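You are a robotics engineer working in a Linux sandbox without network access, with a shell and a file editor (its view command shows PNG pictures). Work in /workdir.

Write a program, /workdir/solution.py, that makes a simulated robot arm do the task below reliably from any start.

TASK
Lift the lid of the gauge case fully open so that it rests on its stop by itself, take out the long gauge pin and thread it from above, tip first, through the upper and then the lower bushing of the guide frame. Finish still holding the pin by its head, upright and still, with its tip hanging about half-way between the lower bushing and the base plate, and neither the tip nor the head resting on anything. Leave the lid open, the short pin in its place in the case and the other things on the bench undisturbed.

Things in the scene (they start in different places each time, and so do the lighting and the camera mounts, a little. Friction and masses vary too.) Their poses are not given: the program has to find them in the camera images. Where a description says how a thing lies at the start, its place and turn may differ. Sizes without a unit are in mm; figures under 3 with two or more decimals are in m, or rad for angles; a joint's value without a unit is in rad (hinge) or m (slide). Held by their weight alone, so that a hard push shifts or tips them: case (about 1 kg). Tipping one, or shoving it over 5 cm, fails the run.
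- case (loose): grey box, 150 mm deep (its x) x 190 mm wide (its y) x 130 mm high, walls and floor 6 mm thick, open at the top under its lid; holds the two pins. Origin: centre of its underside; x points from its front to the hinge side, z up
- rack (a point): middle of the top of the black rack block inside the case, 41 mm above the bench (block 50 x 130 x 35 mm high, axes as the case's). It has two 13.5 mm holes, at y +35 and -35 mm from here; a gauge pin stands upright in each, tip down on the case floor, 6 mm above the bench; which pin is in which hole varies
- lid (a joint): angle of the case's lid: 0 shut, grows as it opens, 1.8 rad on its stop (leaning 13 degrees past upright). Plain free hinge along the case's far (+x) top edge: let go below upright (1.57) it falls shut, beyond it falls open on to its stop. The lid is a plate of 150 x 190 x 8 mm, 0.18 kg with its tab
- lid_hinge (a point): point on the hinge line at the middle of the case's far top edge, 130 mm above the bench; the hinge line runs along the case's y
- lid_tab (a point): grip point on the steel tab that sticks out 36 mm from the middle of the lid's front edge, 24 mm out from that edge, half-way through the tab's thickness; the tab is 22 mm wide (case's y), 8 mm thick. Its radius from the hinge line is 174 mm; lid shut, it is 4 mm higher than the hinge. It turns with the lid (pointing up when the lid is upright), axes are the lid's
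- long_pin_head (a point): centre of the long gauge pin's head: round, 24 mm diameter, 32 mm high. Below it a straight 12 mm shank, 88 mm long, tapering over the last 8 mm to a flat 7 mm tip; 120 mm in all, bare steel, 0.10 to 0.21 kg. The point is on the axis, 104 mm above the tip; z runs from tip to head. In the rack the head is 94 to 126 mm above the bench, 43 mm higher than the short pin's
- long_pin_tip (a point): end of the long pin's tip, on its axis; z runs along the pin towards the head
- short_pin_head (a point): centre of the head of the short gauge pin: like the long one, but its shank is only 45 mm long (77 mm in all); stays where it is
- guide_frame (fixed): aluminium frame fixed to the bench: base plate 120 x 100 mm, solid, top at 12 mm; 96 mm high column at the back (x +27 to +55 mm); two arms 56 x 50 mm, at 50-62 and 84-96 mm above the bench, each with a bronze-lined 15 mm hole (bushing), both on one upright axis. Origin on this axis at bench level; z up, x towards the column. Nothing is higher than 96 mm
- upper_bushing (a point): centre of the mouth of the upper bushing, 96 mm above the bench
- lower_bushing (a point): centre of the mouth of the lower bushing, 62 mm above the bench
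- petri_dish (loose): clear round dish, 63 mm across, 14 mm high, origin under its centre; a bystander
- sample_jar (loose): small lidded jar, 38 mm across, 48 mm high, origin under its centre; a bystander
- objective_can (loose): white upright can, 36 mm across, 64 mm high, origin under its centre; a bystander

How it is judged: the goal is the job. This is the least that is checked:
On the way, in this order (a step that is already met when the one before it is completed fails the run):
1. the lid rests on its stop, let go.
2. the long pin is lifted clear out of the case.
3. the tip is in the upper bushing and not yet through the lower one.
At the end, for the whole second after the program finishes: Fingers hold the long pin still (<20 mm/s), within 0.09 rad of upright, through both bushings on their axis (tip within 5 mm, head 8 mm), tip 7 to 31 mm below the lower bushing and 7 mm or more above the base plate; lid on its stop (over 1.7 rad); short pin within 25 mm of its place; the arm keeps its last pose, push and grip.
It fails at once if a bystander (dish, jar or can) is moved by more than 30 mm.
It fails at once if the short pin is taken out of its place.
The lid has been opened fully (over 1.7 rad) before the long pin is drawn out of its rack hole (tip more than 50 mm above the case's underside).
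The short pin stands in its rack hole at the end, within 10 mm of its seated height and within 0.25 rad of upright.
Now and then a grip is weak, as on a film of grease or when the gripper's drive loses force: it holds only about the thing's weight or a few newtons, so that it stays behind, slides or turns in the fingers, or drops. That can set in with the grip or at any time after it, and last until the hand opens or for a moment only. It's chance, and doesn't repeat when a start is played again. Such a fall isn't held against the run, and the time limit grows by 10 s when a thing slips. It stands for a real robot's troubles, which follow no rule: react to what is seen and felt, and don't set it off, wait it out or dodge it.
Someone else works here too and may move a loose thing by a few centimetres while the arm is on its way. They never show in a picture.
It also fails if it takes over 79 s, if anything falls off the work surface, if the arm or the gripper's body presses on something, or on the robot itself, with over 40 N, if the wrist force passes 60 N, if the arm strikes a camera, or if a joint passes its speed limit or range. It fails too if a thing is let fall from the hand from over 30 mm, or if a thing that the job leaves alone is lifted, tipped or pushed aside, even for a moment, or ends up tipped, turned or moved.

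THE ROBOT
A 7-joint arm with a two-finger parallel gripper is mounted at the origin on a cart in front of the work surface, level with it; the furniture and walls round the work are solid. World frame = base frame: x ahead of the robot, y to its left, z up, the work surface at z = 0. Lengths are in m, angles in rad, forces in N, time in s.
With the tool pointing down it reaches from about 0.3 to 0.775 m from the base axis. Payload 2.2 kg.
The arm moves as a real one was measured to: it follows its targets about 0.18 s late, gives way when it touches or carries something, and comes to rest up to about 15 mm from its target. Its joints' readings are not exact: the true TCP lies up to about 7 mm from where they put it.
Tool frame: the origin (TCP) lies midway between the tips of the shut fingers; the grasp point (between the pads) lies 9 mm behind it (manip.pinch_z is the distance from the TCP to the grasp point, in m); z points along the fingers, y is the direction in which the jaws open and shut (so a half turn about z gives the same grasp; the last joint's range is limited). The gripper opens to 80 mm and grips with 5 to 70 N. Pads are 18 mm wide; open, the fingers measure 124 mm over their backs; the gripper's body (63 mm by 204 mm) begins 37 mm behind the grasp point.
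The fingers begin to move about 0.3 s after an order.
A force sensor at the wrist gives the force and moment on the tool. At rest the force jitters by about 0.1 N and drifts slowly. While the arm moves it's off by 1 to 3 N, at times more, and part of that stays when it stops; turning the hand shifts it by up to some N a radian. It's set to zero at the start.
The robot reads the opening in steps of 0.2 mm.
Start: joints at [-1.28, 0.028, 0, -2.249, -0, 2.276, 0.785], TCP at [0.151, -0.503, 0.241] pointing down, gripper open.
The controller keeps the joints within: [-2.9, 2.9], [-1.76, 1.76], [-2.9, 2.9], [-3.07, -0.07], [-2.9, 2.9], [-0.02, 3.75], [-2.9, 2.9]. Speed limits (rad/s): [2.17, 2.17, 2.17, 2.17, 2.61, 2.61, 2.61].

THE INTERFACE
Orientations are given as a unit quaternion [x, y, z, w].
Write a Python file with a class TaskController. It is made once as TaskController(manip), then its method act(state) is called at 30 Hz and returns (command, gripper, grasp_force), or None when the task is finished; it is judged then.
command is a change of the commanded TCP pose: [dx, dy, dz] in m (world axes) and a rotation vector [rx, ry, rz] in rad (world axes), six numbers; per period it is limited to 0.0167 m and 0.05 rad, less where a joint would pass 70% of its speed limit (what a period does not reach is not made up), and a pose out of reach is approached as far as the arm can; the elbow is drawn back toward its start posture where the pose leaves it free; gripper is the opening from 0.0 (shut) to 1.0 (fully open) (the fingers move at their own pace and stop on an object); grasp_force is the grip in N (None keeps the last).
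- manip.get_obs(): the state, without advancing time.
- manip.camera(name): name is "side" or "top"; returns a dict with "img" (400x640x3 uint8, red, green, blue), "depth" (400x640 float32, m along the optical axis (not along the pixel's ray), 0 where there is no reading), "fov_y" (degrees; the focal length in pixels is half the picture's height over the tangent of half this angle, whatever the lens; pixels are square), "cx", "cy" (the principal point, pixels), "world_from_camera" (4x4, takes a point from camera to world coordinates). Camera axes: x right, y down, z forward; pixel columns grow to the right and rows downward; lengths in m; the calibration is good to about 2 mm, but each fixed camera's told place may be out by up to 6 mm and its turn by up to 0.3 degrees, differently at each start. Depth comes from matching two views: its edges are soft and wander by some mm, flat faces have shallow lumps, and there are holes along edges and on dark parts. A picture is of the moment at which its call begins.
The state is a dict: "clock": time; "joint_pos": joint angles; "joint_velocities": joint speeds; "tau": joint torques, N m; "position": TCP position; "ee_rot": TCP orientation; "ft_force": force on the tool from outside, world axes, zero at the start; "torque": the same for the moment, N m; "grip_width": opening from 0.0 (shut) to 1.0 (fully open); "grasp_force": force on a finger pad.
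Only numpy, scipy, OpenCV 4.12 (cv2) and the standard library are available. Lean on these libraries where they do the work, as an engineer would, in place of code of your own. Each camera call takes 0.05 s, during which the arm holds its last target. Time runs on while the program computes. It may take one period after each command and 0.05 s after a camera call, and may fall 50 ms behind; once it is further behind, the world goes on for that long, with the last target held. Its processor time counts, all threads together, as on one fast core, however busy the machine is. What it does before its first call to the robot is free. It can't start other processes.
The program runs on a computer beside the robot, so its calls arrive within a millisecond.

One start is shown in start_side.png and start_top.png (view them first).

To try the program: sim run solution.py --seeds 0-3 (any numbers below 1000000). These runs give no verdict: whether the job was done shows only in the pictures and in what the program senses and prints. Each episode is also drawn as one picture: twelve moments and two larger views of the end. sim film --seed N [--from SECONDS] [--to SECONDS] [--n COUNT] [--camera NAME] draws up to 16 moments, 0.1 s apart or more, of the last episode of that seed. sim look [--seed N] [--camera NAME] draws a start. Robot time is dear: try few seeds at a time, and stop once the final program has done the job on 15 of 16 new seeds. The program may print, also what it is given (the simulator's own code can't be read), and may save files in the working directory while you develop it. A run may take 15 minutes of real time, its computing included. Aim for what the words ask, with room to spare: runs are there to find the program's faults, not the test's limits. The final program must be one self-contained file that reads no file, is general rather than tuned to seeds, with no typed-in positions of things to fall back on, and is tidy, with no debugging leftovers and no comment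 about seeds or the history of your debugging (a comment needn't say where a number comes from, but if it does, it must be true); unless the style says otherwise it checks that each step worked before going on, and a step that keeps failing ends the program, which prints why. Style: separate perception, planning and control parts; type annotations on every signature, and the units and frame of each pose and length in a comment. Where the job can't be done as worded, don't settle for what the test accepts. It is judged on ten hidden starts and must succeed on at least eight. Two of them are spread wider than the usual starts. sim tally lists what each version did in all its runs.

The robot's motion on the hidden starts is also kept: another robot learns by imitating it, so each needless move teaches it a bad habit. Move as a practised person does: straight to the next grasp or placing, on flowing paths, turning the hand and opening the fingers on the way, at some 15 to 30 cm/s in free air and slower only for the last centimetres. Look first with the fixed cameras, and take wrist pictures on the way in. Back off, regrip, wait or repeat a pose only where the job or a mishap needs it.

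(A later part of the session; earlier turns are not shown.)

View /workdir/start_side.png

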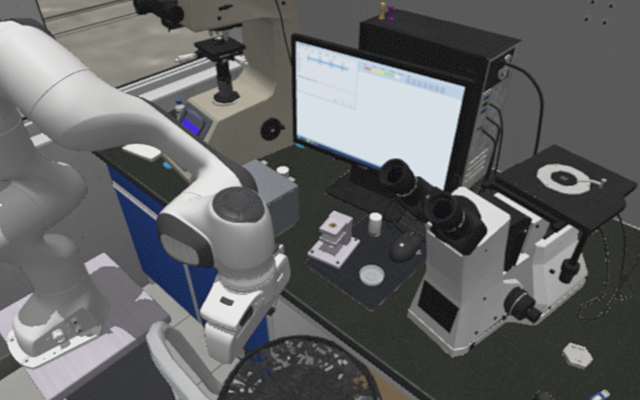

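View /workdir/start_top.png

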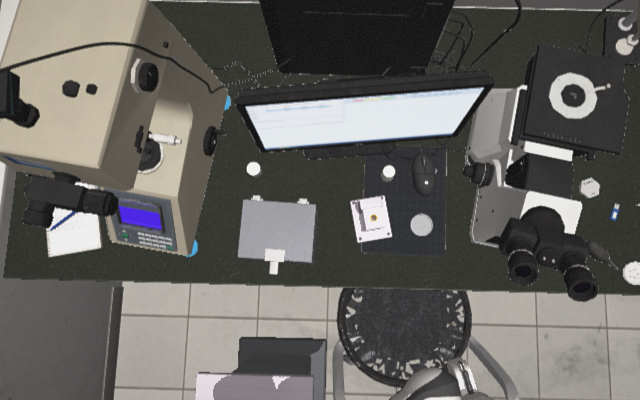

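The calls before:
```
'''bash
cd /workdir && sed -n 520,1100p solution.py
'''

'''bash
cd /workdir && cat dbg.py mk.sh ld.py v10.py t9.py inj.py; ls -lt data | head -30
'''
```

```text

    def look(self, camera: str) -> View:
        """Take a picture."""
        hand = Hand.read(self.manip.get_obs(), self.manip.pinch_z)
        return View(self.manip.camera(camera), hand)

    def look_side(self) -> View:
        """Side picture, lined up with the top camera on the upper bushing; also sights the hand."""
        side = self.look("side")
        if len(self.side_shifts) < 5:
            seen = find_bushing(side, self.bushing, 0.04)
            if seen is not None:
                self.side_shifts.append(self.bushing - seen)
        if self.side_shifts:
            side.origin = side.origin + np.median(self.side_shifts, axis=0)
            self.sight_hand(side)
        return side

    def sight_hand(self, view: View) -> None:
        """Update the offset from the wrist's slot; the offset drifts as the hand travels."""
        slot = view.hand.point + view.hand.axes @ SLOT + self.offset.value
        pixel = find_slot(view, slot, 0.009 + 2 * np.sqrt(self.offset.cov.diagonal().max()))
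        if pixel is None:
            return
        if self.last_point is not None:
            self.offset.loosen(np.full(3, 0.004 * np.sqrt(np.linalg.norm(view.hand.point - self.last_point))))
        self.last_point = view.hand.point
        ray = unit(view.ray(pixel))
        sideways = unit(np.cross(ray, view.axes[:, 1]))
        across = np.array([sideways, np.cross(ray, sideways)])
        self.offset.update(across, across @ (view.origin - slot), np.full(2, 0.0007))

    def watch_hand(self) -> None:
        """Top picture of the hand alone."""
        self.sight_hand(self.look("top"))

    def survey(self) -> None:
        """First look: the case, the bushing and the tall things that the hand must miss."""
        top = self.look("top")
        self.case = find_shut_case(top, None)
        self.bushing = find_bushing(top, top.at_height(top.centre, BUSHING_Z), 0.45)
        points = top.cloud()
        self.fixtures = points[(points[:, 2] > LID_TOP_Z + 0.025) & (points[:, 2] < 0.5)]

    def watch_shut_case(self) -> None:
        """Top picture: follow the shut case and the hand."""
        top = self.look("top")
        self.sight_hand(top)
        case = find_shut_case(top, self.case)
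        if case is not None:
            self.case = case

    def watch_open_case(self) -> View:
        """Side picture: follow the open case, the long pin in it and the hand."""
        side = self.look_side()
        seen = find_case_walls(side, self.case)
        if seen is not None:
            moved = np.abs(seen - self.case) > [0.004, 0.004, 0.05]
            self.case = seen if moved.any() else self.case + (seen - self.case) * [0.5, 0.5, 0.25]
            fingers_clear = side.hand.point[2] > RIM_Z + 0.035
            head = find_long_head(side, self.case) if fingers_clear else None
            if head is not None:
                self.heads.append(head)
        return side

    def long_head(self) -> Array:
        """Centre of the long pin's head in the rack, m, world."""
        heads = np.array(self.heads)
        hole = np.copysign(HOLE_Y, heads[:, 1].sum())
        return from_case(self.case, np.median(heads[heads[:, 1] == hole], axis=0))

    def note_grasp(self, hand: Hand, head: Array) -> None:
        """The jaws have shut on the upright pin whose head was at `head` (m, world) and centred it."""
        x, _, z = hand.axes.T @ (head - hand.point - self.offset.value)
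        self.pin = Estimate(np.array([x, 0.0, z, -hand.axes[2, 0], 0.0]),
                            np.array([0.0025, 0.001, 0.0012, 0.02, 0.008]))

    def note_slip(self) -> None:
        """The pin may have slid and turned in the fingers."""
        self.pin.loosen(np.array([0.001, 0.0, 0.01, 0.04, 0.025]))

    def tip(self, hand: Hand) -> Array:
        """End of the held pin, m, world."""
        pin = self.pin.value
        return hand.point + self.offset.value + hand.axes @ (pin[:3] + HEAD_TO_TIP * pin_axis(pin))

    def note_touch(self, hand: Hand, z: float) -> None:
        """The held pin's tip stands on something at height z."""
        self.pin.update(pin_slopes(hand.axes, HEAD_TO_TIP)[2:], z - self.tip(hand)[2:], np.array([0.001]))

    def held_pin(self, side: View) -> Silhouette:
        """The held pin where it is expected in a picture."""
        axis = side.hand.axes @ pin_axis(self.pin.value)
        return Silhouette(side, self.tip(side.hand) - HEAD_TO_TIP * axis, axis)

    def watch_held_pin(self) -> None:
        """Side picture: update the pin pose, freely if the pin is clearly not where it was."""
        side = self.look_side()
        of_head, of_tip = pin_slopes(side.hand.axes, 0.0), pin_slopes(side.hand.axes, HEAD_TO_TIP)
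        pin = self.held_pin(side)
        ends = find_shank(pin)
        if ends is None:
            return
        turned = max(abs(ends[1]) - 0.004, 0.0)
        self.pin.loosen(np.array([0.0003 + turned / 3, 0.0, 0.0, 0.003 + turned / HEAD_TO_TIP, 0.0]))
        self.pin.update(np.array([pin.plane[0] @ of_head, pin.plane[0] @ of_tip]), ends, np.array([0.0025, 0.001]))
        pin = self.held_pin(side)
        along = find_tip(pin)
        if along is not None:
            self.pin.loosen(np.array([0.0, 0.0, 2 * max(abs(along) - 0.004, 0.0), 0.0, 0.0]))
            seen_along = pin.plane[1] - pin.squash * pin.away
            self.pin.update(seen_along[None] @ of_tip, np.array([along]), np.array([0.0014]))


# --------------------------------------------------------------------------------------
# Planning
# --------------------------------------------------------------------------------------

TRAVEL_SPEED = 0.27  # m/s
TURN_RATE = 0.8  # rad/s
TAB_TILT = 0.1  # rad, with the lid shut; the tab pivots between the pads as it rises
GRIP_BELOW_CENTRE = 0.003  # m; a low grip on the head leaves room for it to slide
CARRY_Z = RIM_Z + 0.035 + HEAD_TO_TIP  # of the grasp point; even a slid pin clears the case
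HOVER_TIP_Z = BUSHING_Z + 0.009
FINAL_TIP_Z = (LOWER_ARM_Z + PLATE_Z) / 2 + 0.002


def tab_pose(case: Array, angle: float = 0.0, tilt: float = TAB_TILT) -> Array:
    """Hand pose that holds the tab across its width with the lid at this angle."""
    return np.r_[from_case(case, on_lid(angle, TAB_RADIUS, 0.0, TAB_RISE)), case[2], tilt, 0.0]


def head_pose(head: Array, yaw: float) -> Array:
    """Hand pose that grips an upright pin by its head, whose centre is at `head` (m, world)."""
    return np.r_[head - GRIP_BELOW_CENTRE * UP, yaw, 0.0, 0.0]


def backed_off(pose: Array, distance: float) -> Array:
    """The hand pose drawn back along the fingers by `distance` m."""
    return pose - np.r_[hand_rotation(pose).apply([0.0, 0.0, distance]), np.zeros(3)]


def at_height(pose: Array, z: float) -> Array:
    """The hand pose with its grasp point at height z."""
    return np.r_[pose[:2], z, pose[3:]]


def pin_pose(pin: Array, tip: Array, yaw: float) -> Array:
    """Hand pose (world) that holds a pin of this pin pose upright with its tip at `tip` (m, world)."""
    pose = np.r_[tip + HEAD_TO_TIP * UP, yaw, -pin[3], pin[4]]
    pose[:3] -= hand_rotation(pose).apply(pin[:3])
    return pose


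def curve(poses: list[Array]) -> tuple[Callable[[float], Array], float]:
    """The Bezier curve of these hand poses as a function of the share of its length, and that length (m)."""
    samples = BPoly(np.array(poses)[:, None], [0, 1])(np.linspace(0, 1, 40))
    lengths = np.r_[0.0, np.cumsum(np.linalg.norm(np.diff(samples[:, :3], axis=0), axis=1) + 1e-6)]
    return CubicSpline(lengths / lengths[-1], samples), lengths[-1]


def clearance(pose: Array, things: Array) -> float:
    """Room (m), up to 25 mm, between the hand's body and points (m, world); stray points count for little."""
    near = things[np.abs(things - pose[:3]).max(axis=1) < 0.16]
    local = (near - pose[:3]) @ hand_rotation(pose).as_matrix() - BODY_CENTRE
    gaps = np.linalg.norm((abs(local) - BODY_HALF).clip(0), axis=1)
    return float(np.sort(np.r_[gaps, np.full(5, 0.025)])[:5].mean())


def lid_swing(case: Array, fixtures: Array) -> Callable[[float], Array]:
    """Path of hand poses that opens the lid: well past upright, yet short of pushing on the stop."""

    def merit(end: tuple[float, float]) -> float:
        return clearance(tab_pose(case, *end), fixtures) + 0.06 * end[0] - 0.02 * end[1]

    angle, tilt = max(product((LID_STOP - 0.05, LID_STOP - 0.12), (0.55, 0.7, 0.85)), key=merit)
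    return lambda share: tab_pose(case, share * angle, TAB_TILT + share * (tilt - TAB_TILT))


def roomy_yaw(pose: Array, case: Array, fixtures: Array) -> float:
    """The yaw nearest the hand pose's at which the hand can come down clear of the open lid and fixtures."""
    radius, y = np.meshgrid(np.linspace(0, LID_LENGTH, 16), np.linspace(-1, 1, 39) * CASE_HALF[1])
    things = np.vstack([from_case(case, on_lid(LID_STOP, radius, y, 0.0)).reshape(-1, 3), fixtures])
    things = things[np.abs(things[:, :2] - pose[:2]).max(axis=1) < 0.14]

    def merit(extra: float) -> float:
        room = min(clearance(pose + [0, 0, lift, extra, 0, 0], things) for lift in (0.0, 0.07, 0.14))
        return room - 0.012 * abs(extra)

    return pose[3] + max(np.linspace(-0.5, 0.5, 11), key=merit)


@dataclass
class Stroke:
    """One smooth displacement of the hand.  Strokes that overlap add up, which rounds corners."""

    start: float
    duration: float
    path: Callable[[float], Array]  # share of the way (0 to 1) to change of hand pose

    def at(self, time: float) -> Array:
        """Displacement so far; speed rises and falls along half cosines."""
        ramp = min(0.7, self.duration / 2)

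        def covered(t: float) -> float:
            rising = min(max(t, 0.0), ramp)
            return (rising - np.sin(np.pi * rising / ramp) * ramp / np.pi) / 2 + max(t - ramp, 0.0)

        cruise = self.duration - ramp
        elapsed = min(time - self.start, self.duration)
        return self.path((covered(elapsed) - covered(elapsed - cruise)) / cruise)


def stroke_time(length: float, change: Array, speed: float) -> float:
    """Duration of a stroke `length` m long, with this change of hand pose, at a top speed in m/s."""
    cruise = max(length / speed, np.abs(change[3:]).max() / TURN_RATE)
    return cruise + min(0.7, max(cruise, 0.35))


# --------------------------------------------------------------------------------------
# Control
# --------------------------------------------------------------------------------------

class Drive:
    """Model of the arm's spring-like joint control: how far a target must lead to give a torque."""

    # Per joint: link length and offset (m) and twist (rad), in modified Denavit-Hartenberg form.
    LINKS = ((0.0, 0.333, 0.0), (0.0, 0.0, -np.pi / 2), (0.0, 0.316, np.pi / 2), (0.0825, 0.0, np.pi / 2),
             (-0.0825, 0.384, -np.pi / 2), (0.0, 0.0, np.pi / 2), (0.088, 0.0, np.pi / 2))
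    FLANGE = 0.107  # m beyond the last joint
    JOINT_SPRING = np.diag([40.0, 30.0, 50.0, 25.0, 35.0, 25.0, 10.0])  # N m/rad
    JOINT_DAMPER = np.diag([4.0, 6.0, 5.0, 5.0, 3.0, 2.0, 1.0])  # N m s/rad
    FLANGE_SPRING = np.diag([400.0] * 3 + [15.0] * 3)  # N/m, N m/rad
    FLANGE_DAMPER = np.diag([37.0] * 3 + [2.0] * 3)  # N s/m, N m s/rad
    FRICTION = np.array([0.75, 1.0, 0.7, 1.5, 1.0, 0.48, 0.53])  # N m

    def __init__(self, joints: Array, point: Array) -> None:
        """The model at these joint angles, for motions of the grasp point `point` (m, robot frame)."""
        axes, origin, pivots, spindles = np.eye(3), np.zeros(3), [], []
        for (length, offset, twist), angle in zip(self.LINKS, joints):
            origin = origin + length * axes[:, 0]
            c, s = np.cos(twist), np.sin(twist)
            axes = axes @ np.array([[1.0, 0.0, 0.0], [0.0, c, -s], [0.0, s, c]]) @ turn(angle)
            origin = origin + offset * axes[:, 2]
            pivots.append(origin)
            spindles.append(axes[:, 2])
        pivots, spindles = np.array(pivots), np.array(spindles)

        def jacobian(at: Array, links: int) -> Array:
            return np.vstack([np.cross(spindles, at - pivots).T, spindles.T]) * (np.arange(7) < links)

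        flange = jacobian(origin + self.FLANGE * axes[:, 2], 7)
        lumps = (6.0, jacobian(pivots[3], 3)), (3.0, jacobian(pivots[5], 5)), (1.5, flange)  # kg
        self.jacobian = jacobian(point, 7)
        self.inverse = np.linalg.pinv(self.jacobian)
        self.spring = self.JOINT_SPRING + flange.T @ self.FLANGE_SPRING @ flange
        self.damper = self.JOINT_DAMPER + flange.T @ self.FLANGE_DAMPER @ flange
        self.inertia = 0.1 * np.eye(7) + sum(mass * j[:3].T @ j[:3] for mass, j in lumps)

    def lead(self, velocity: Array, acceleration: Array, error: Array) -> Array:
        """Target lead that overcomes damping, inertia and friction.

        The arguments and the result are twists of the hand: m and rad on world axes.
        """
        rates = self.inverse @ velocity
        heading = np.tanh((rates + 3.0 * self.inverse @ error) / 0.02)  # where each joint should go
        torque = self.damper @ rates + self.inertia @ self.inverse @ acceleration + 0.9 * self.FRICTION * heading
        return self.jacobian @ np.linalg.solve(self.spring, torque)


def twist_between(start: Array, end: Array) -> Array:
    """Shift (m) and rotation vector (rad), world axes, from one hand pose to another."""
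    return np.r_[end[:3] - start[:3], (hand_rotation(end) * hand_rotation(start).inv()).as_rotvec()]


class Arm:
    """Plays strokes: a model supplies the lead, and feedback trims what is left."""

    DELAY = 0.105  # s by which the hand then follows the strokes
    GAIN = 0.3
    TRIM_RATE = 2.0  # 1/s

    def __init__(self, state: State, pinch: float) -> None:
        self.pinch = pinch
        self.state = state
        self.hand = Hand.read(state, pinch)
        self.time = state["clock"]
        self.strokes: list[Stroke] = []
        self.base = np.r_[self.hand.point, np.arctan2(self.hand.axes[1, 0], self.hand.axes[0, 0]), 0.0, 0.0]
        self.goal = self.base.copy()  # hand pose (world) at the end of all strokes
        self.offset = np.zeros(3)  # m, world minus robot frame
        self.error = np.zeros(6)  # m and rad, world axes: where the hand is due less where it is
        self.trim = np.zeros(6)  # integral of the error
        self.feedback = np.ones(6)  # per axis: 1 corrects errors, 0 gives way to them
        self.sent_tcp = np.array(state["position"])  # m, robot frame
        self.sent_rotation = Rotation.from_quat(state["ee_rot"])
        self.force = np.zeros(3)  # N, world axes, smoothed
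        self.force_zero = np.zeros(3)  # N, world axes, its slow mean
        self.early = 0.0  # s by which orders run ahead of the strokes
        self.opening = JAW_SPAN  # m
        self.grip = 20.0  # N

    @property
    def point(self) -> Array:
        """Grasp point, m, world."""
        return self.hand.point + self.offset

    @property
    def width(self) -> float:
        """Gap between the pads, m."""
        return self.state["grip_width"] * JAW_SPAN

    @property
    def pose(self) -> Array:
        """The hand pose (world) with the grasp point where it really is."""
        return np.r_[self.point, self.reference(-self.DELAY)[3:]]

    @property
    def push(self) -> Array:
        """Force on the tool, N, world axes, less the sensor's wandering zero and the load."""
        return self.force - self.force_zero

    @property
    def time_left(self) -> float:
        """Time until the last stroke ends; negative after it."""
        return max((s.start + s.duration for s in self.strokes), default=self.time) - self.time

    def reference(self, ahead: float = 0.0) -> Array:
        """Hand pose (world) that the strokes ask for, `ahead` s from now."""
        return self.base + sum(stroke.at(self.time + ahead) for stroke in self.strokes)

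    def follow(self, path: Callable[[float], Array], duration: float) -> None:
        """Start a stroke along a path of hand poses."""
        origin = path(0.0)
        for stroke in [s for s in self.strokes if s.start + s.duration < self.time - 0.5]:
            self.base = self.base + stroke.path(1.0)
            self.strokes.remove(stroke)
        self.strokes.append(Stroke(self.time, duration, lambda share: path(share) - origin))
        self.goal = self.goal + path(1.0) - origin

    def move(self, *poses: Array, speed: float = TRAVEL_SPEED) -> None:
        """Start a stroke from the present goal to the last hand pose (world), curving towards the others."""
        path, length = curve([self.goal, *poses])
        self.follow(path, stroke_time(length, poses[-1] - self.goal, speed))

    def amend(self, pose: Array) -> None:
        """Blend a corrected goal (hand pose, world) into the motion under way."""
        change = pose - self.goal
        length = np.linalg.norm(change[:3])
        self.follow(lambda share: share * change, 0.3 if length < 0.004 else stroke_time(length, change, 0.12))

    def stop(self) -> None:
        """Drop all strokes and stay where the hand is; for when it has met something."""
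        self.base = self.pose
        self.goal = self.base.copy()
        self.strokes = []

    def brake(self) -> None:
        """Drop all strokes and run out smoothly."""
        time, pose = 0.2, self.reference()
        change = (pose - self.reference(-0.02)) / 0.02 * time
        self.strokes = [Stroke(self.time - time, 2 * time, lambda share: share * change)]
        self.base, self.goal = pose - change / 2, pose + change / 2

    def sense(self, state: State) -> None:
        """Take in a new state and integrate the tracking error."""
        dt, self.time, self.state = state["clock"] - self.time, state["clock"], state
        self.hand = Hand.read(state, self.pinch)
        self.force = self.force + 0.5 * (np.asarray(state["ft_force"]) - self.force)
        self.force_zero = self.force_zero + min(dt / 1.5, 1.0) * self.push.clip(-3.0, 3.0)
        due = self.reference(-self.DELAY)
        twist = (hand_rotation(due) * Rotation.from_matrix(self.hand.axes).inv()).as_rotvec()
        self.error = np.r_[due[:3] - self.point, twist]
        speed = np.linalg.norm(self.reference()[:3] - due[:3]) / self.DELAY
        rate = self.TRIM_RATE * min(dt, 0.1) / (1 + (speed / 0.15) ** 2)
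        limit = np.repeat([0.015, 0.05], 3)
        self.trim = np.clip(self.trim + rate * self.feedback * self.error, -limit, limit)

    def command(self, offset: Array) -> tuple[Array, float, float]:
        """This period's order to the robot; `offset` is world minus robot frame, m."""
        self.offset = self.offset + 0.25 * (offset - self.offset)
        span = 0.06
        before, pose, after = (self.reference(self.early + t) for t in (-span, 0.0, span))
        behind, ahead = twist_between(before, pose), twist_between(pose, after)
        drive = Drive(self.state["joint_pos"], self.hand.point)
        error = self.feedback * self.error
        lead = drive.lead((ahead + behind) / (2 * span), (ahead - behind) / span ** 2, error)
        lead += self.trim + self.GAIN * error
        rotation = Rotation.from_rotvec(lead[3:]) * hand_rotation(pose)
        tcp = pose[:3] - self.offset + lead[:3] + rotation.apply([0.0, 0.0, self.pinch])
        step = np.r_[tcp - self.sent_tcp, (rotation * self.sent_rotation.inv()).as_rotvec()]
        # The robot drops whatever exceeds its limits per period, so stay inside them.
        step /= max(1.0, np.linalg.norm(step[:3]) / 0.016, np.linalg.norm(step[3:]) / 0.048,
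                    np.abs(drive.inverse @ step).max() / 0.042)
        self.sent_tcp = self.sent_tcp + step[:3]
        self.sent_rotation = Rotation.from_rotvec(step[3:]) * self.sent_rotation
        return step, self.opening / JAW_SPAN, self.grip


class TaskController:
    """Runs the job step by step, and checks each step before it goes on."""

    TRIES = 7
    OPENING = 0.048  # m; passes the tab and the head, and fits between pin and case wall
    STANDOFF = 0.055  # m behind a grasp, from where the hand comes in straight
    TAB_GRIP = 12.0  # N; light, so that the tab can pivot
    PIN_GRIP = 55.0  # N
    BUMP = 14.0  # N of unexpected push on the hand
    BLOCKED = 6.0  # N of push on the tip
    # Where to aim (x, y in m, world, from the bushings' axis) after the tip was blocked n times.
    AIMS = np.array([[0, 0], [0, 0], [-1, -1], [1, 1], [1, -1], [-1, 1]]) * 0.0028

    def __init__(self, manip: Any) -> None:
        self.pinch = manip.pinch_z
        self.scene = Scene(manip)
        self.arm: Optional[Arm] = None
        self.holding = 0.0  # m, width of the thing that should be in the fingers; 0 if none
        self.lid_raised = False  # the lid has been lifted and not seen shut since
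        self.slipped = False  # the pin may have moved in the fingers since it was gripped
        self.pin_in_frame = False  # where the pin is if it is not in the hand
        self.blocks = 0  # times that the tip was blocked
        self.frame_yaw = 0.0  # rad, of the hand over the guide frame
        self.steps = self.job()

    def act(self, state: State) -> Optional[tuple[Array, float, float]]:
        """One control period."""
        if self.arm is None:
            self.arm = Arm(state, self.pinch)
        self.arm.sense(state)
        try:
            next(self.steps)
        except StopIteration:
            return None
        except Failure as failure:
            print(f"Stopped: {failure}")
            return None
        return self.arm.command(self.scene.offset.value)

    # The job ---------------------------------------------------------------------------

    def job(self) -> Steps:
        """The whole task."""
        yield from self.retry("finding the case and the guide frame", self.survey)
        yield from self.retry("opening the lid", self.open_lid)
        yield from self.retry("threading the long pin", self.fetch_and_thread)

    def retry(self, what: str, step: Callable[[], Steps]) -> Steps:
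        """Run a step, and again after a mishap; end the program if it keeps failing."""
        for _ in range(self.TRIES):
            try:
                return (yield from step())
            except Mishap as mishap:
                print(f"At {self.arm.time:.1f} s, {what}: {mishap}")
                self.arm.brake()
                yield
        raise Failure(f"{what} failed {self.TRIES} times")

    def survey(self) -> Steps:
        """Find the things before moving."""
        self.scene.survey()
        if self.scene.case is None or self.scene.bushing is None:
            raise Mishap("not seen in the top picture")
        yield

    def open_lid(self) -> Steps:
        """Take the tab, swing the lid past upright and let it settle on its stop."""
        arm, scene = self.arm, self.scene
        if arm.opening == 0.0:
            yield from self.let_go()
        if self.lid_raised and (yield from self.lid_settles()):
            return
        arm.opening = self.OPENING
        yield from self.rise_to(LID_TOP_Z + 0.045)
        arm.move(backed_off(tab_pose(scene.case), self.STANDOFF))
        yield from self.reach(lambda: tab_pose(scene.case), [scene.watch_shut_case, scene.look_side])
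        yield from self.close_on(TAB_WIDTH, self.TAB_GRIP)
        self.lid_raised = True
        scene.heads.clear()
        arm.feedback[:] = 0.5
        arm.follow(lid_swing(scene.case, scene.fixtures), 2.5)
        for time_left in (1.05, 0.7, 0.35):
            yield from self.until(time_left)
            yield from self.glance(scene.watch_open_case)
        yield from self.until(0.2)
        arm.feedback[:] = 0
        yield from self.let_go()
        if not (yield from self.lid_settles()):
            raise Mishap("the lid fell shut")

    def lid_settles(self) -> Steps:
        """Watch the free lid: True when it is on its stop, False when it is shut."""
        scene = self.scene
        for _ in range(10):
            side = scene.watch_open_case()
            if lid_is_at(side, scene.case, LID_STOP):
                return True
            if lid_is_at(side, scene.case, 0.0):
                self.lid_raised = False
                return False
            yield from self.pause(0.1)
        self.arm.move(backed_off(self.arm.goal, 0.03), speed=0.1)
        yield from self.until(0.0)
        raise Mishap("the lid is neither open nor shut")

    def fetch_and_thread(self) -> Steps:
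        """Get the long pin to its final place from wherever an earlier try left it."""
        if not self.pin_in_frame:
            if not self.holding:
                yield from self.take_pin()
            yield from self.carry_pin()
            yield from self.thread_pin()
        if self.slipped or not self.holding:
            yield from self.reseat_pin()
        yield from self.check_pin()

    def take_pin(self) -> Steps:
        """Grip the long pin by its head and draw it out of the rack."""
        arm, scene = self.arm, self.scene
        if arm.opening == 0.0 or arm.goal[2] < RIM_Z + 0.04:
            yield from self.withdraw(RIM_Z + 0.045)
            scene.heads.clear()
        for _ in range(10):
            if scene.heads:
                break
            scene.watch_open_case()
            yield from self.pause(0.1)
        else:
            raise Failure("the long pin stands neither in the rack nor in the guide frame")
        yaw = roomy_yaw(head_pose(scene.long_head(), scene.case[2]), scene.case, scene.fixtures)
        standoff = backed_off(head_pose(scene.long_head(), yaw), self.STANDOFF)
        arm.move(at_height(standoff, max(arm.goal[2], standoff[2])), standoff, speed=0.22)
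        yield from self.reach(lambda: head_pose(scene.long_head(), yaw), [scene.watch_open_case, scene.watch_hand])
        yield from self.grip_pin(scene.long_head())
        # Turned a little as the arm swings, which also shows the side camera the pin between the jaws.
        natural = 0.6 * np.arctan2(scene.bushing[1], scene.bushing[0])
        final = pin_pose(scene.pin.value, np.r_[scene.bushing[:2], FINAL_TIP_Z], natural)
        self.frame_yaw = roomy_yaw(final, scene.case, scene.fixtures)
        for _ in range(3):
            arm.feedback[:] = 1
            arm.move(at_height(arm.goal, CARRY_Z), speed=0.22)
            while not self.slipped and arm.time_left > 0.6 and scene.tip(arm.hand)[2] < RACK_Z:
                yield from self.tick()
            if not self.slipped:
                return
            print(f"At {arm.time:.1f} s: the grip is weak, gripping again")
            arm.brake()
            yield from self.regrip(scene.long_head(), yaw)

    def grip_pin(self, head: Array) -> Steps:
        """Shut the fingers on the standing pin, whose head's centre is at `head` (m, world)."""
        yield from self.close_on(2 * HEAD_RADIUS, self.PIN_GRIP)
        self.scene.note_grasp(self.arm.hand, head)
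        self.slipped = False

    def threading_pose(self, tip_z: float) -> Array:
        """Hand pose with the pin on the bushings' axis and its tip at this height."""
        aim = self.scene.bushing[:2] + self.AIMS[self.blocks % len(self.AIMS)]
        return pin_pose(self.scene.pin.value, np.r_[aim, tip_z], self.frame_yaw)

    def carry_pin(self) -> Steps:
        """Lift the pin clear, see how it sits in the fingers, and head for the upper bushing."""
        arm, scene = self.arm, self.scene
        gripped_at = scene.pin.value[2]
        arm.feedback[:] = 1
        if arm.goal[2] < CARRY_Z - 0.001:
            arm.move(at_height(arm.goal, CARRY_Z), speed=0.22)
        yield from self.until(0.55)
        arm.move(at_height(self.threading_pose(0.0), CARRY_Z))
        for time_left, look in ((1.1, scene.watch_hand), (0.85, scene.watch_hand), (0.62, scene.watch_held_pin)):
            yield from self.until(time_left)
            yield from self.glance(look)
        arm.amend(at_height(self.threading_pose(0.0), CARRY_Z))
        arm.move(self.threading_pose(HOVER_TIP_Z), speed=0.11)
        # The pin is looked at while the frame is not yet behind its tip.
        for look in (scene.watch_held_pin, scene.watch_held_pin, scene.watch_hand):
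            yield from self.pause(0.11)
            yield from self.glance(look)
            arm.amend(self.threading_pose(HOVER_TIP_Z))
        self.slipped |= abs(scene.pin.value[2] - gripped_at) > 0.005

    def thread_pin(self) -> Steps:
```

```text


import gzip, pickle, os, time as _t
np.set_printoptions(precision=1,suppress=True,linewidth=200)
def _sh(sc): return np.median(sc.side_shifts,0) if sc.side_shifts else np.zeros(3)
class _M:
    def __init__(s,m): s.m=m; s.pinch_z=m.pinch_z; s.pics=[]
    def get_obs(s): s.o=s.m.get_obs(); return s.o
    def camera(s,n):
        c=s.m.camera(n); sc=s.c.scene
        s.pics.append((n,s.o,c,dict(case=sc.case,bushing=sc.bushing,offset=sc.offset.value,shift=_sh(sc),pin=sc.pin.value)));return c
_T=TaskController
class TaskController(_T):
    def __init__(s,m):
        s._m=_M(m);s._m.c=s;super().__init__(s._m);s._log=[]
    def act(s,st):
        r=super().act(st);a=s.arm
        s._log.append(dict(st,ref=a.reference(),trim=a.trim,point=a.point,err=a.error,push=a.push))
        if s.holding and st['grasp_force']<.7*a.grip and getattr(s,'_w',-9)<st['clock']-1: s._w=st['clock'];print('WEAK',st['clock'],st['grasp_force'],a.width)
        if r is None:
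            b=s.scene.bushing;sc=s.scene
            v=View(s._m.pics[-1][2],a.hand);v.origin=v.origin+_sh(sc)
            print('END tip',(sc.tip(a.hand)-b*[1,1,0])*1e3,'pin',sc.pin.value*1e3,'ring %.2f'%ring_exposure(v,b),'yaw %.2f'%s.frame_yaw,'grip',st['grasp_force'],'z %.1f'%(a.point[2]*1e3))
            print('case',s._m.pics[1][3]['case']*1e3,sc.case*1e3,'bush',b[:2]*1e3,'head',np.median(sc.heads,0)[:2]*1e3 if sc.heads else '','tilt %.2f'%max(l['ref'][4] for l in s._log))
            name='/workdir/data/r_%04d_%04d.gz'%(round(s._m.pics[0][2]['world_from_camera'][0,3]*1e4),round(-s._m.pics[0][2]['world_from_camera'][1,3]*1e4))
            print(name,'t=%.1f'%st['clock'])
            s._m.pics.append(('side',st,s._m.m.camera('side'),dict(case=s.scene.case,bushing=b,offset=s.scene.offset.value,shift=_sh(s.scene),pin=s.scene.pin.value)))
            P=[]
            for n,o,c,i in s._m.pics[:54]+s._m.pics[54:][-1:]:
                c=dict(c);c['depth']=(c['depth'].clip(0,6)*1e4).astype('u2');k=np.zeros((400,640),bool);k[40:330,130:500]=1
                if P: c['depth']=c['depth']*k;c['img']=c['img']*k[...,None]
                P.append((n,o,c,i))
            with gzip.open(name,'wb',1) as f: pickle.dump((s._log,P),f)
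        return r
cat solution.py dbg.py > d.py
import pickle,numpy as np,gzip
np.set_printoptions(linewidth=250,precision=1,suppress=True)
def load(f):
    if f.endswith('gz'):
        log,pics=pickle.load(gzip.open(f))
        for p in pics:p[2]['depth']=p[2]['depth'].astype('f4')/1e4
        return log,pics
    u=pickle._Unpickler(open(f,'rb'))
    try:return u.load()
    except Exception as e:pass
    S=u.metastack+[u.stack]
    log=[s for st in S for s in st if isinstance(s,list) and s and isinstance(s[0],dict)][0]
    return log,[s for st in S for s in st if isinstance(s,tuple) and len(s)==4]
from ld import *
from solution import *
import glob,sys
rows=[]
for f in sys.argv[1:]:
    log,pics=load(f);ims=[];print(f)
    S=[p for p in pics if p[0]=='side' and p[1]['grasp_force']>40][:9]
    for n,st,c,i in S:
        v=View(c,Hand.read(st,.0088));v.origin=v.origin+i['shift'];pin=i['pin'];p=Silhouette(v,v.hand.point+i['offset']+v.hand.axes@pin[:3],v.hand.axes@pin_axis(pin))
        e=find_shank(p);a=None
        if e is not None:a=find_tip(Silhouette(v,p.head+e[0]*p.plane[0],unit(p.plane[1]+(e[1]-e[0])/.104*p.plane[0])))
        print('%.1f'%st['clock'],pin*1e3,i['offset']*1e3,i['shift']*1e3,e if e is None else e*1e3,a)
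        g=np.stack(np.meshgrid(np.arange(-.04,.04,.0004),np.arange(-.03,.15,.0004)),-1);im=np.clip(v.sample(v.rgb,p.head+g@p.plane)[...,::-1]*1.5,0,255).astype('u1').copy()
        for o in np.vstack([p.flanks(.012,-.016,.016)[::3],p.flanks(.006,.03,.096)[::5],p.flanks(.003,.104,.105)]):cv2.circle(im,(int((o[0]+.04)/.0004),int((o[1]+.03)/.0004)),1,(0,0,255))
        cv2.putText(im,'%.1f'%st['clock'],(0,14),0,.5,(0,255,0));ims.append(im)
    rows.append(np.hstack((ims+[ims[0]*0]*9)[:9]))
cv2.imwrite('a.png',np.vstack(rows))
from ld import *
from solution import *
import glob
from multiprocessing import Pool
def one(f):
    log,pics=load(f);c0=pics[1][3]['case'];o='';sh=pics[-1][3]['shift'];tg=[l for l in log if l['grasp_force']>40 and l['point'][2]<.115][0]['clock']
    for n,st,c,i in pics:
        if n=='side' and st['clock']<tg+3:
            v=View(c,Hand.read(st,.0088));v.origin=v.origin+sh;r=find_case_walls(v,c0)
            if r is None:o+=' none';continue
            sup=fit_outline(v,r,[(-1,0),(0,-1)],0,(.006,))[1];d=(r-c0)@turn(c0[2])*1e3
            o+=(' |' if st['clock']>tg else '')+' %.0f,%.0f,%.0f(%.0f)'%(*d,sup*10)
    return f[7:16]+o
print('\n'.join(Pool(4).map(one,sorted(glob.glob('data/r_*gz')))))

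_D=TaskController
class TaskController(_D):
    t0=None
    def act(s,st):
        a=s.arm;raw=st
        if s.t0 is not None and st['clock']<s.t0+DUR+.7 and MASK: st=dict(st,grasp_force=a.grip)
        r=super().act(st);a=s.arm
        if r is None:return r
        if s.t0 is None and COND(s,a): s.t0=a.time;print('INJECT',a.time)
        if s.t0 is not None and a.time<s.t0+DUR: return r[0],WID/.08,r[2]
        return r
total 448588
-rw-r--r-- 1 agent agent 18508542 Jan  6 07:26 r_3913_2207.gz
-rw-r--r-- 1 agent agent 11288640 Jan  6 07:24 r_3818_2401.gz
-rw-r--r-- 1 agent agent 11147846 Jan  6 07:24 r_3847_2062.gz
-rw-r--r-- 1 agent agent 11356572 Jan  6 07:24 r_4014_2176.gz
-rw-r--r-- 1 agent agent 22389512 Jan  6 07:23 r_4019_2286.gz
-rw-r--r-- 1 agent agent 11259225 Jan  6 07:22 r_4053_2254.gz
-rw-r--r-- 1 agent agent 11316439 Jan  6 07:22 r_3862_2171.gz
-rw-r--r-- 1 agent agent 11205955 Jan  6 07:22 r_4094_2112.gz
-rw-r--r-- 1 agent agent 13712351 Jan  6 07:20 r_3844_2270.gz
-rw-r--r-- 1 agent agent 11289505 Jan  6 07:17 r_3738_2298.gz
-rw-r--r-- 1 agent agent 14916810 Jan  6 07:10 r_4000_2098.gz
-rw-r--r-- 1 agent agent 11791088 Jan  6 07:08 r_3768_2227.gz
-rw-r--r-- 1 agent agent 14511231 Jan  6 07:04 r_3839_2256.gz
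-rw-r--r-- 1 agent agent 11202456 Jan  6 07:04 r_4031_2319.gz
-rw-r--r-- 1 agent agent 11315859 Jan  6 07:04 r_3871_2365.gz
-rw-r--r-- 1 agent agent 11703908 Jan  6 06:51 r_3828_2334.gz
-rw-r--r-- 1 agent agent 11656279 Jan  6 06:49 r_3791_2220.gz
-rw-r--r-- 1 agent agent 11570088 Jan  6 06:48 r_3802_2193.gz
-rw-r--r-- 1 agent agent 11620151 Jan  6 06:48 r_3769_2226.gz
-rw-r--r-- 1 agent agent 11695907 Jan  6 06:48 r_3782_2114.gz
-rw-r--r-- 1 agent agent 11577548 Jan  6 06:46 r_3919_2215.gz
-rw-r--r-- 1 agent agent 14887116 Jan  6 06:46 r_4040_2073.gz
-rw-r--r-- 1 agent agent 11800651 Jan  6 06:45 r_3793_2178.gz
-rw-r--r-- 1 agent agent 11650880 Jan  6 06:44 r_4049_2180.gz
-rw-r--r-- 1 agent agent 11310729 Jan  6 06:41 r_3890_2237.gz
-rw-r--r-- 1 agent agent 11188944 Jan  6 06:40 r_4029_2055.gz
-rw-r--r-- 1 agent agent 11244959 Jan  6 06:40 r_4042_2242.gz
-rw-r--r-- 1 agent agent 11315274 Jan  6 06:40 r_4027_2162.gz
-rw-r--r-- 1 agent agent   490766 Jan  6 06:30 e2_1389.pkl
```

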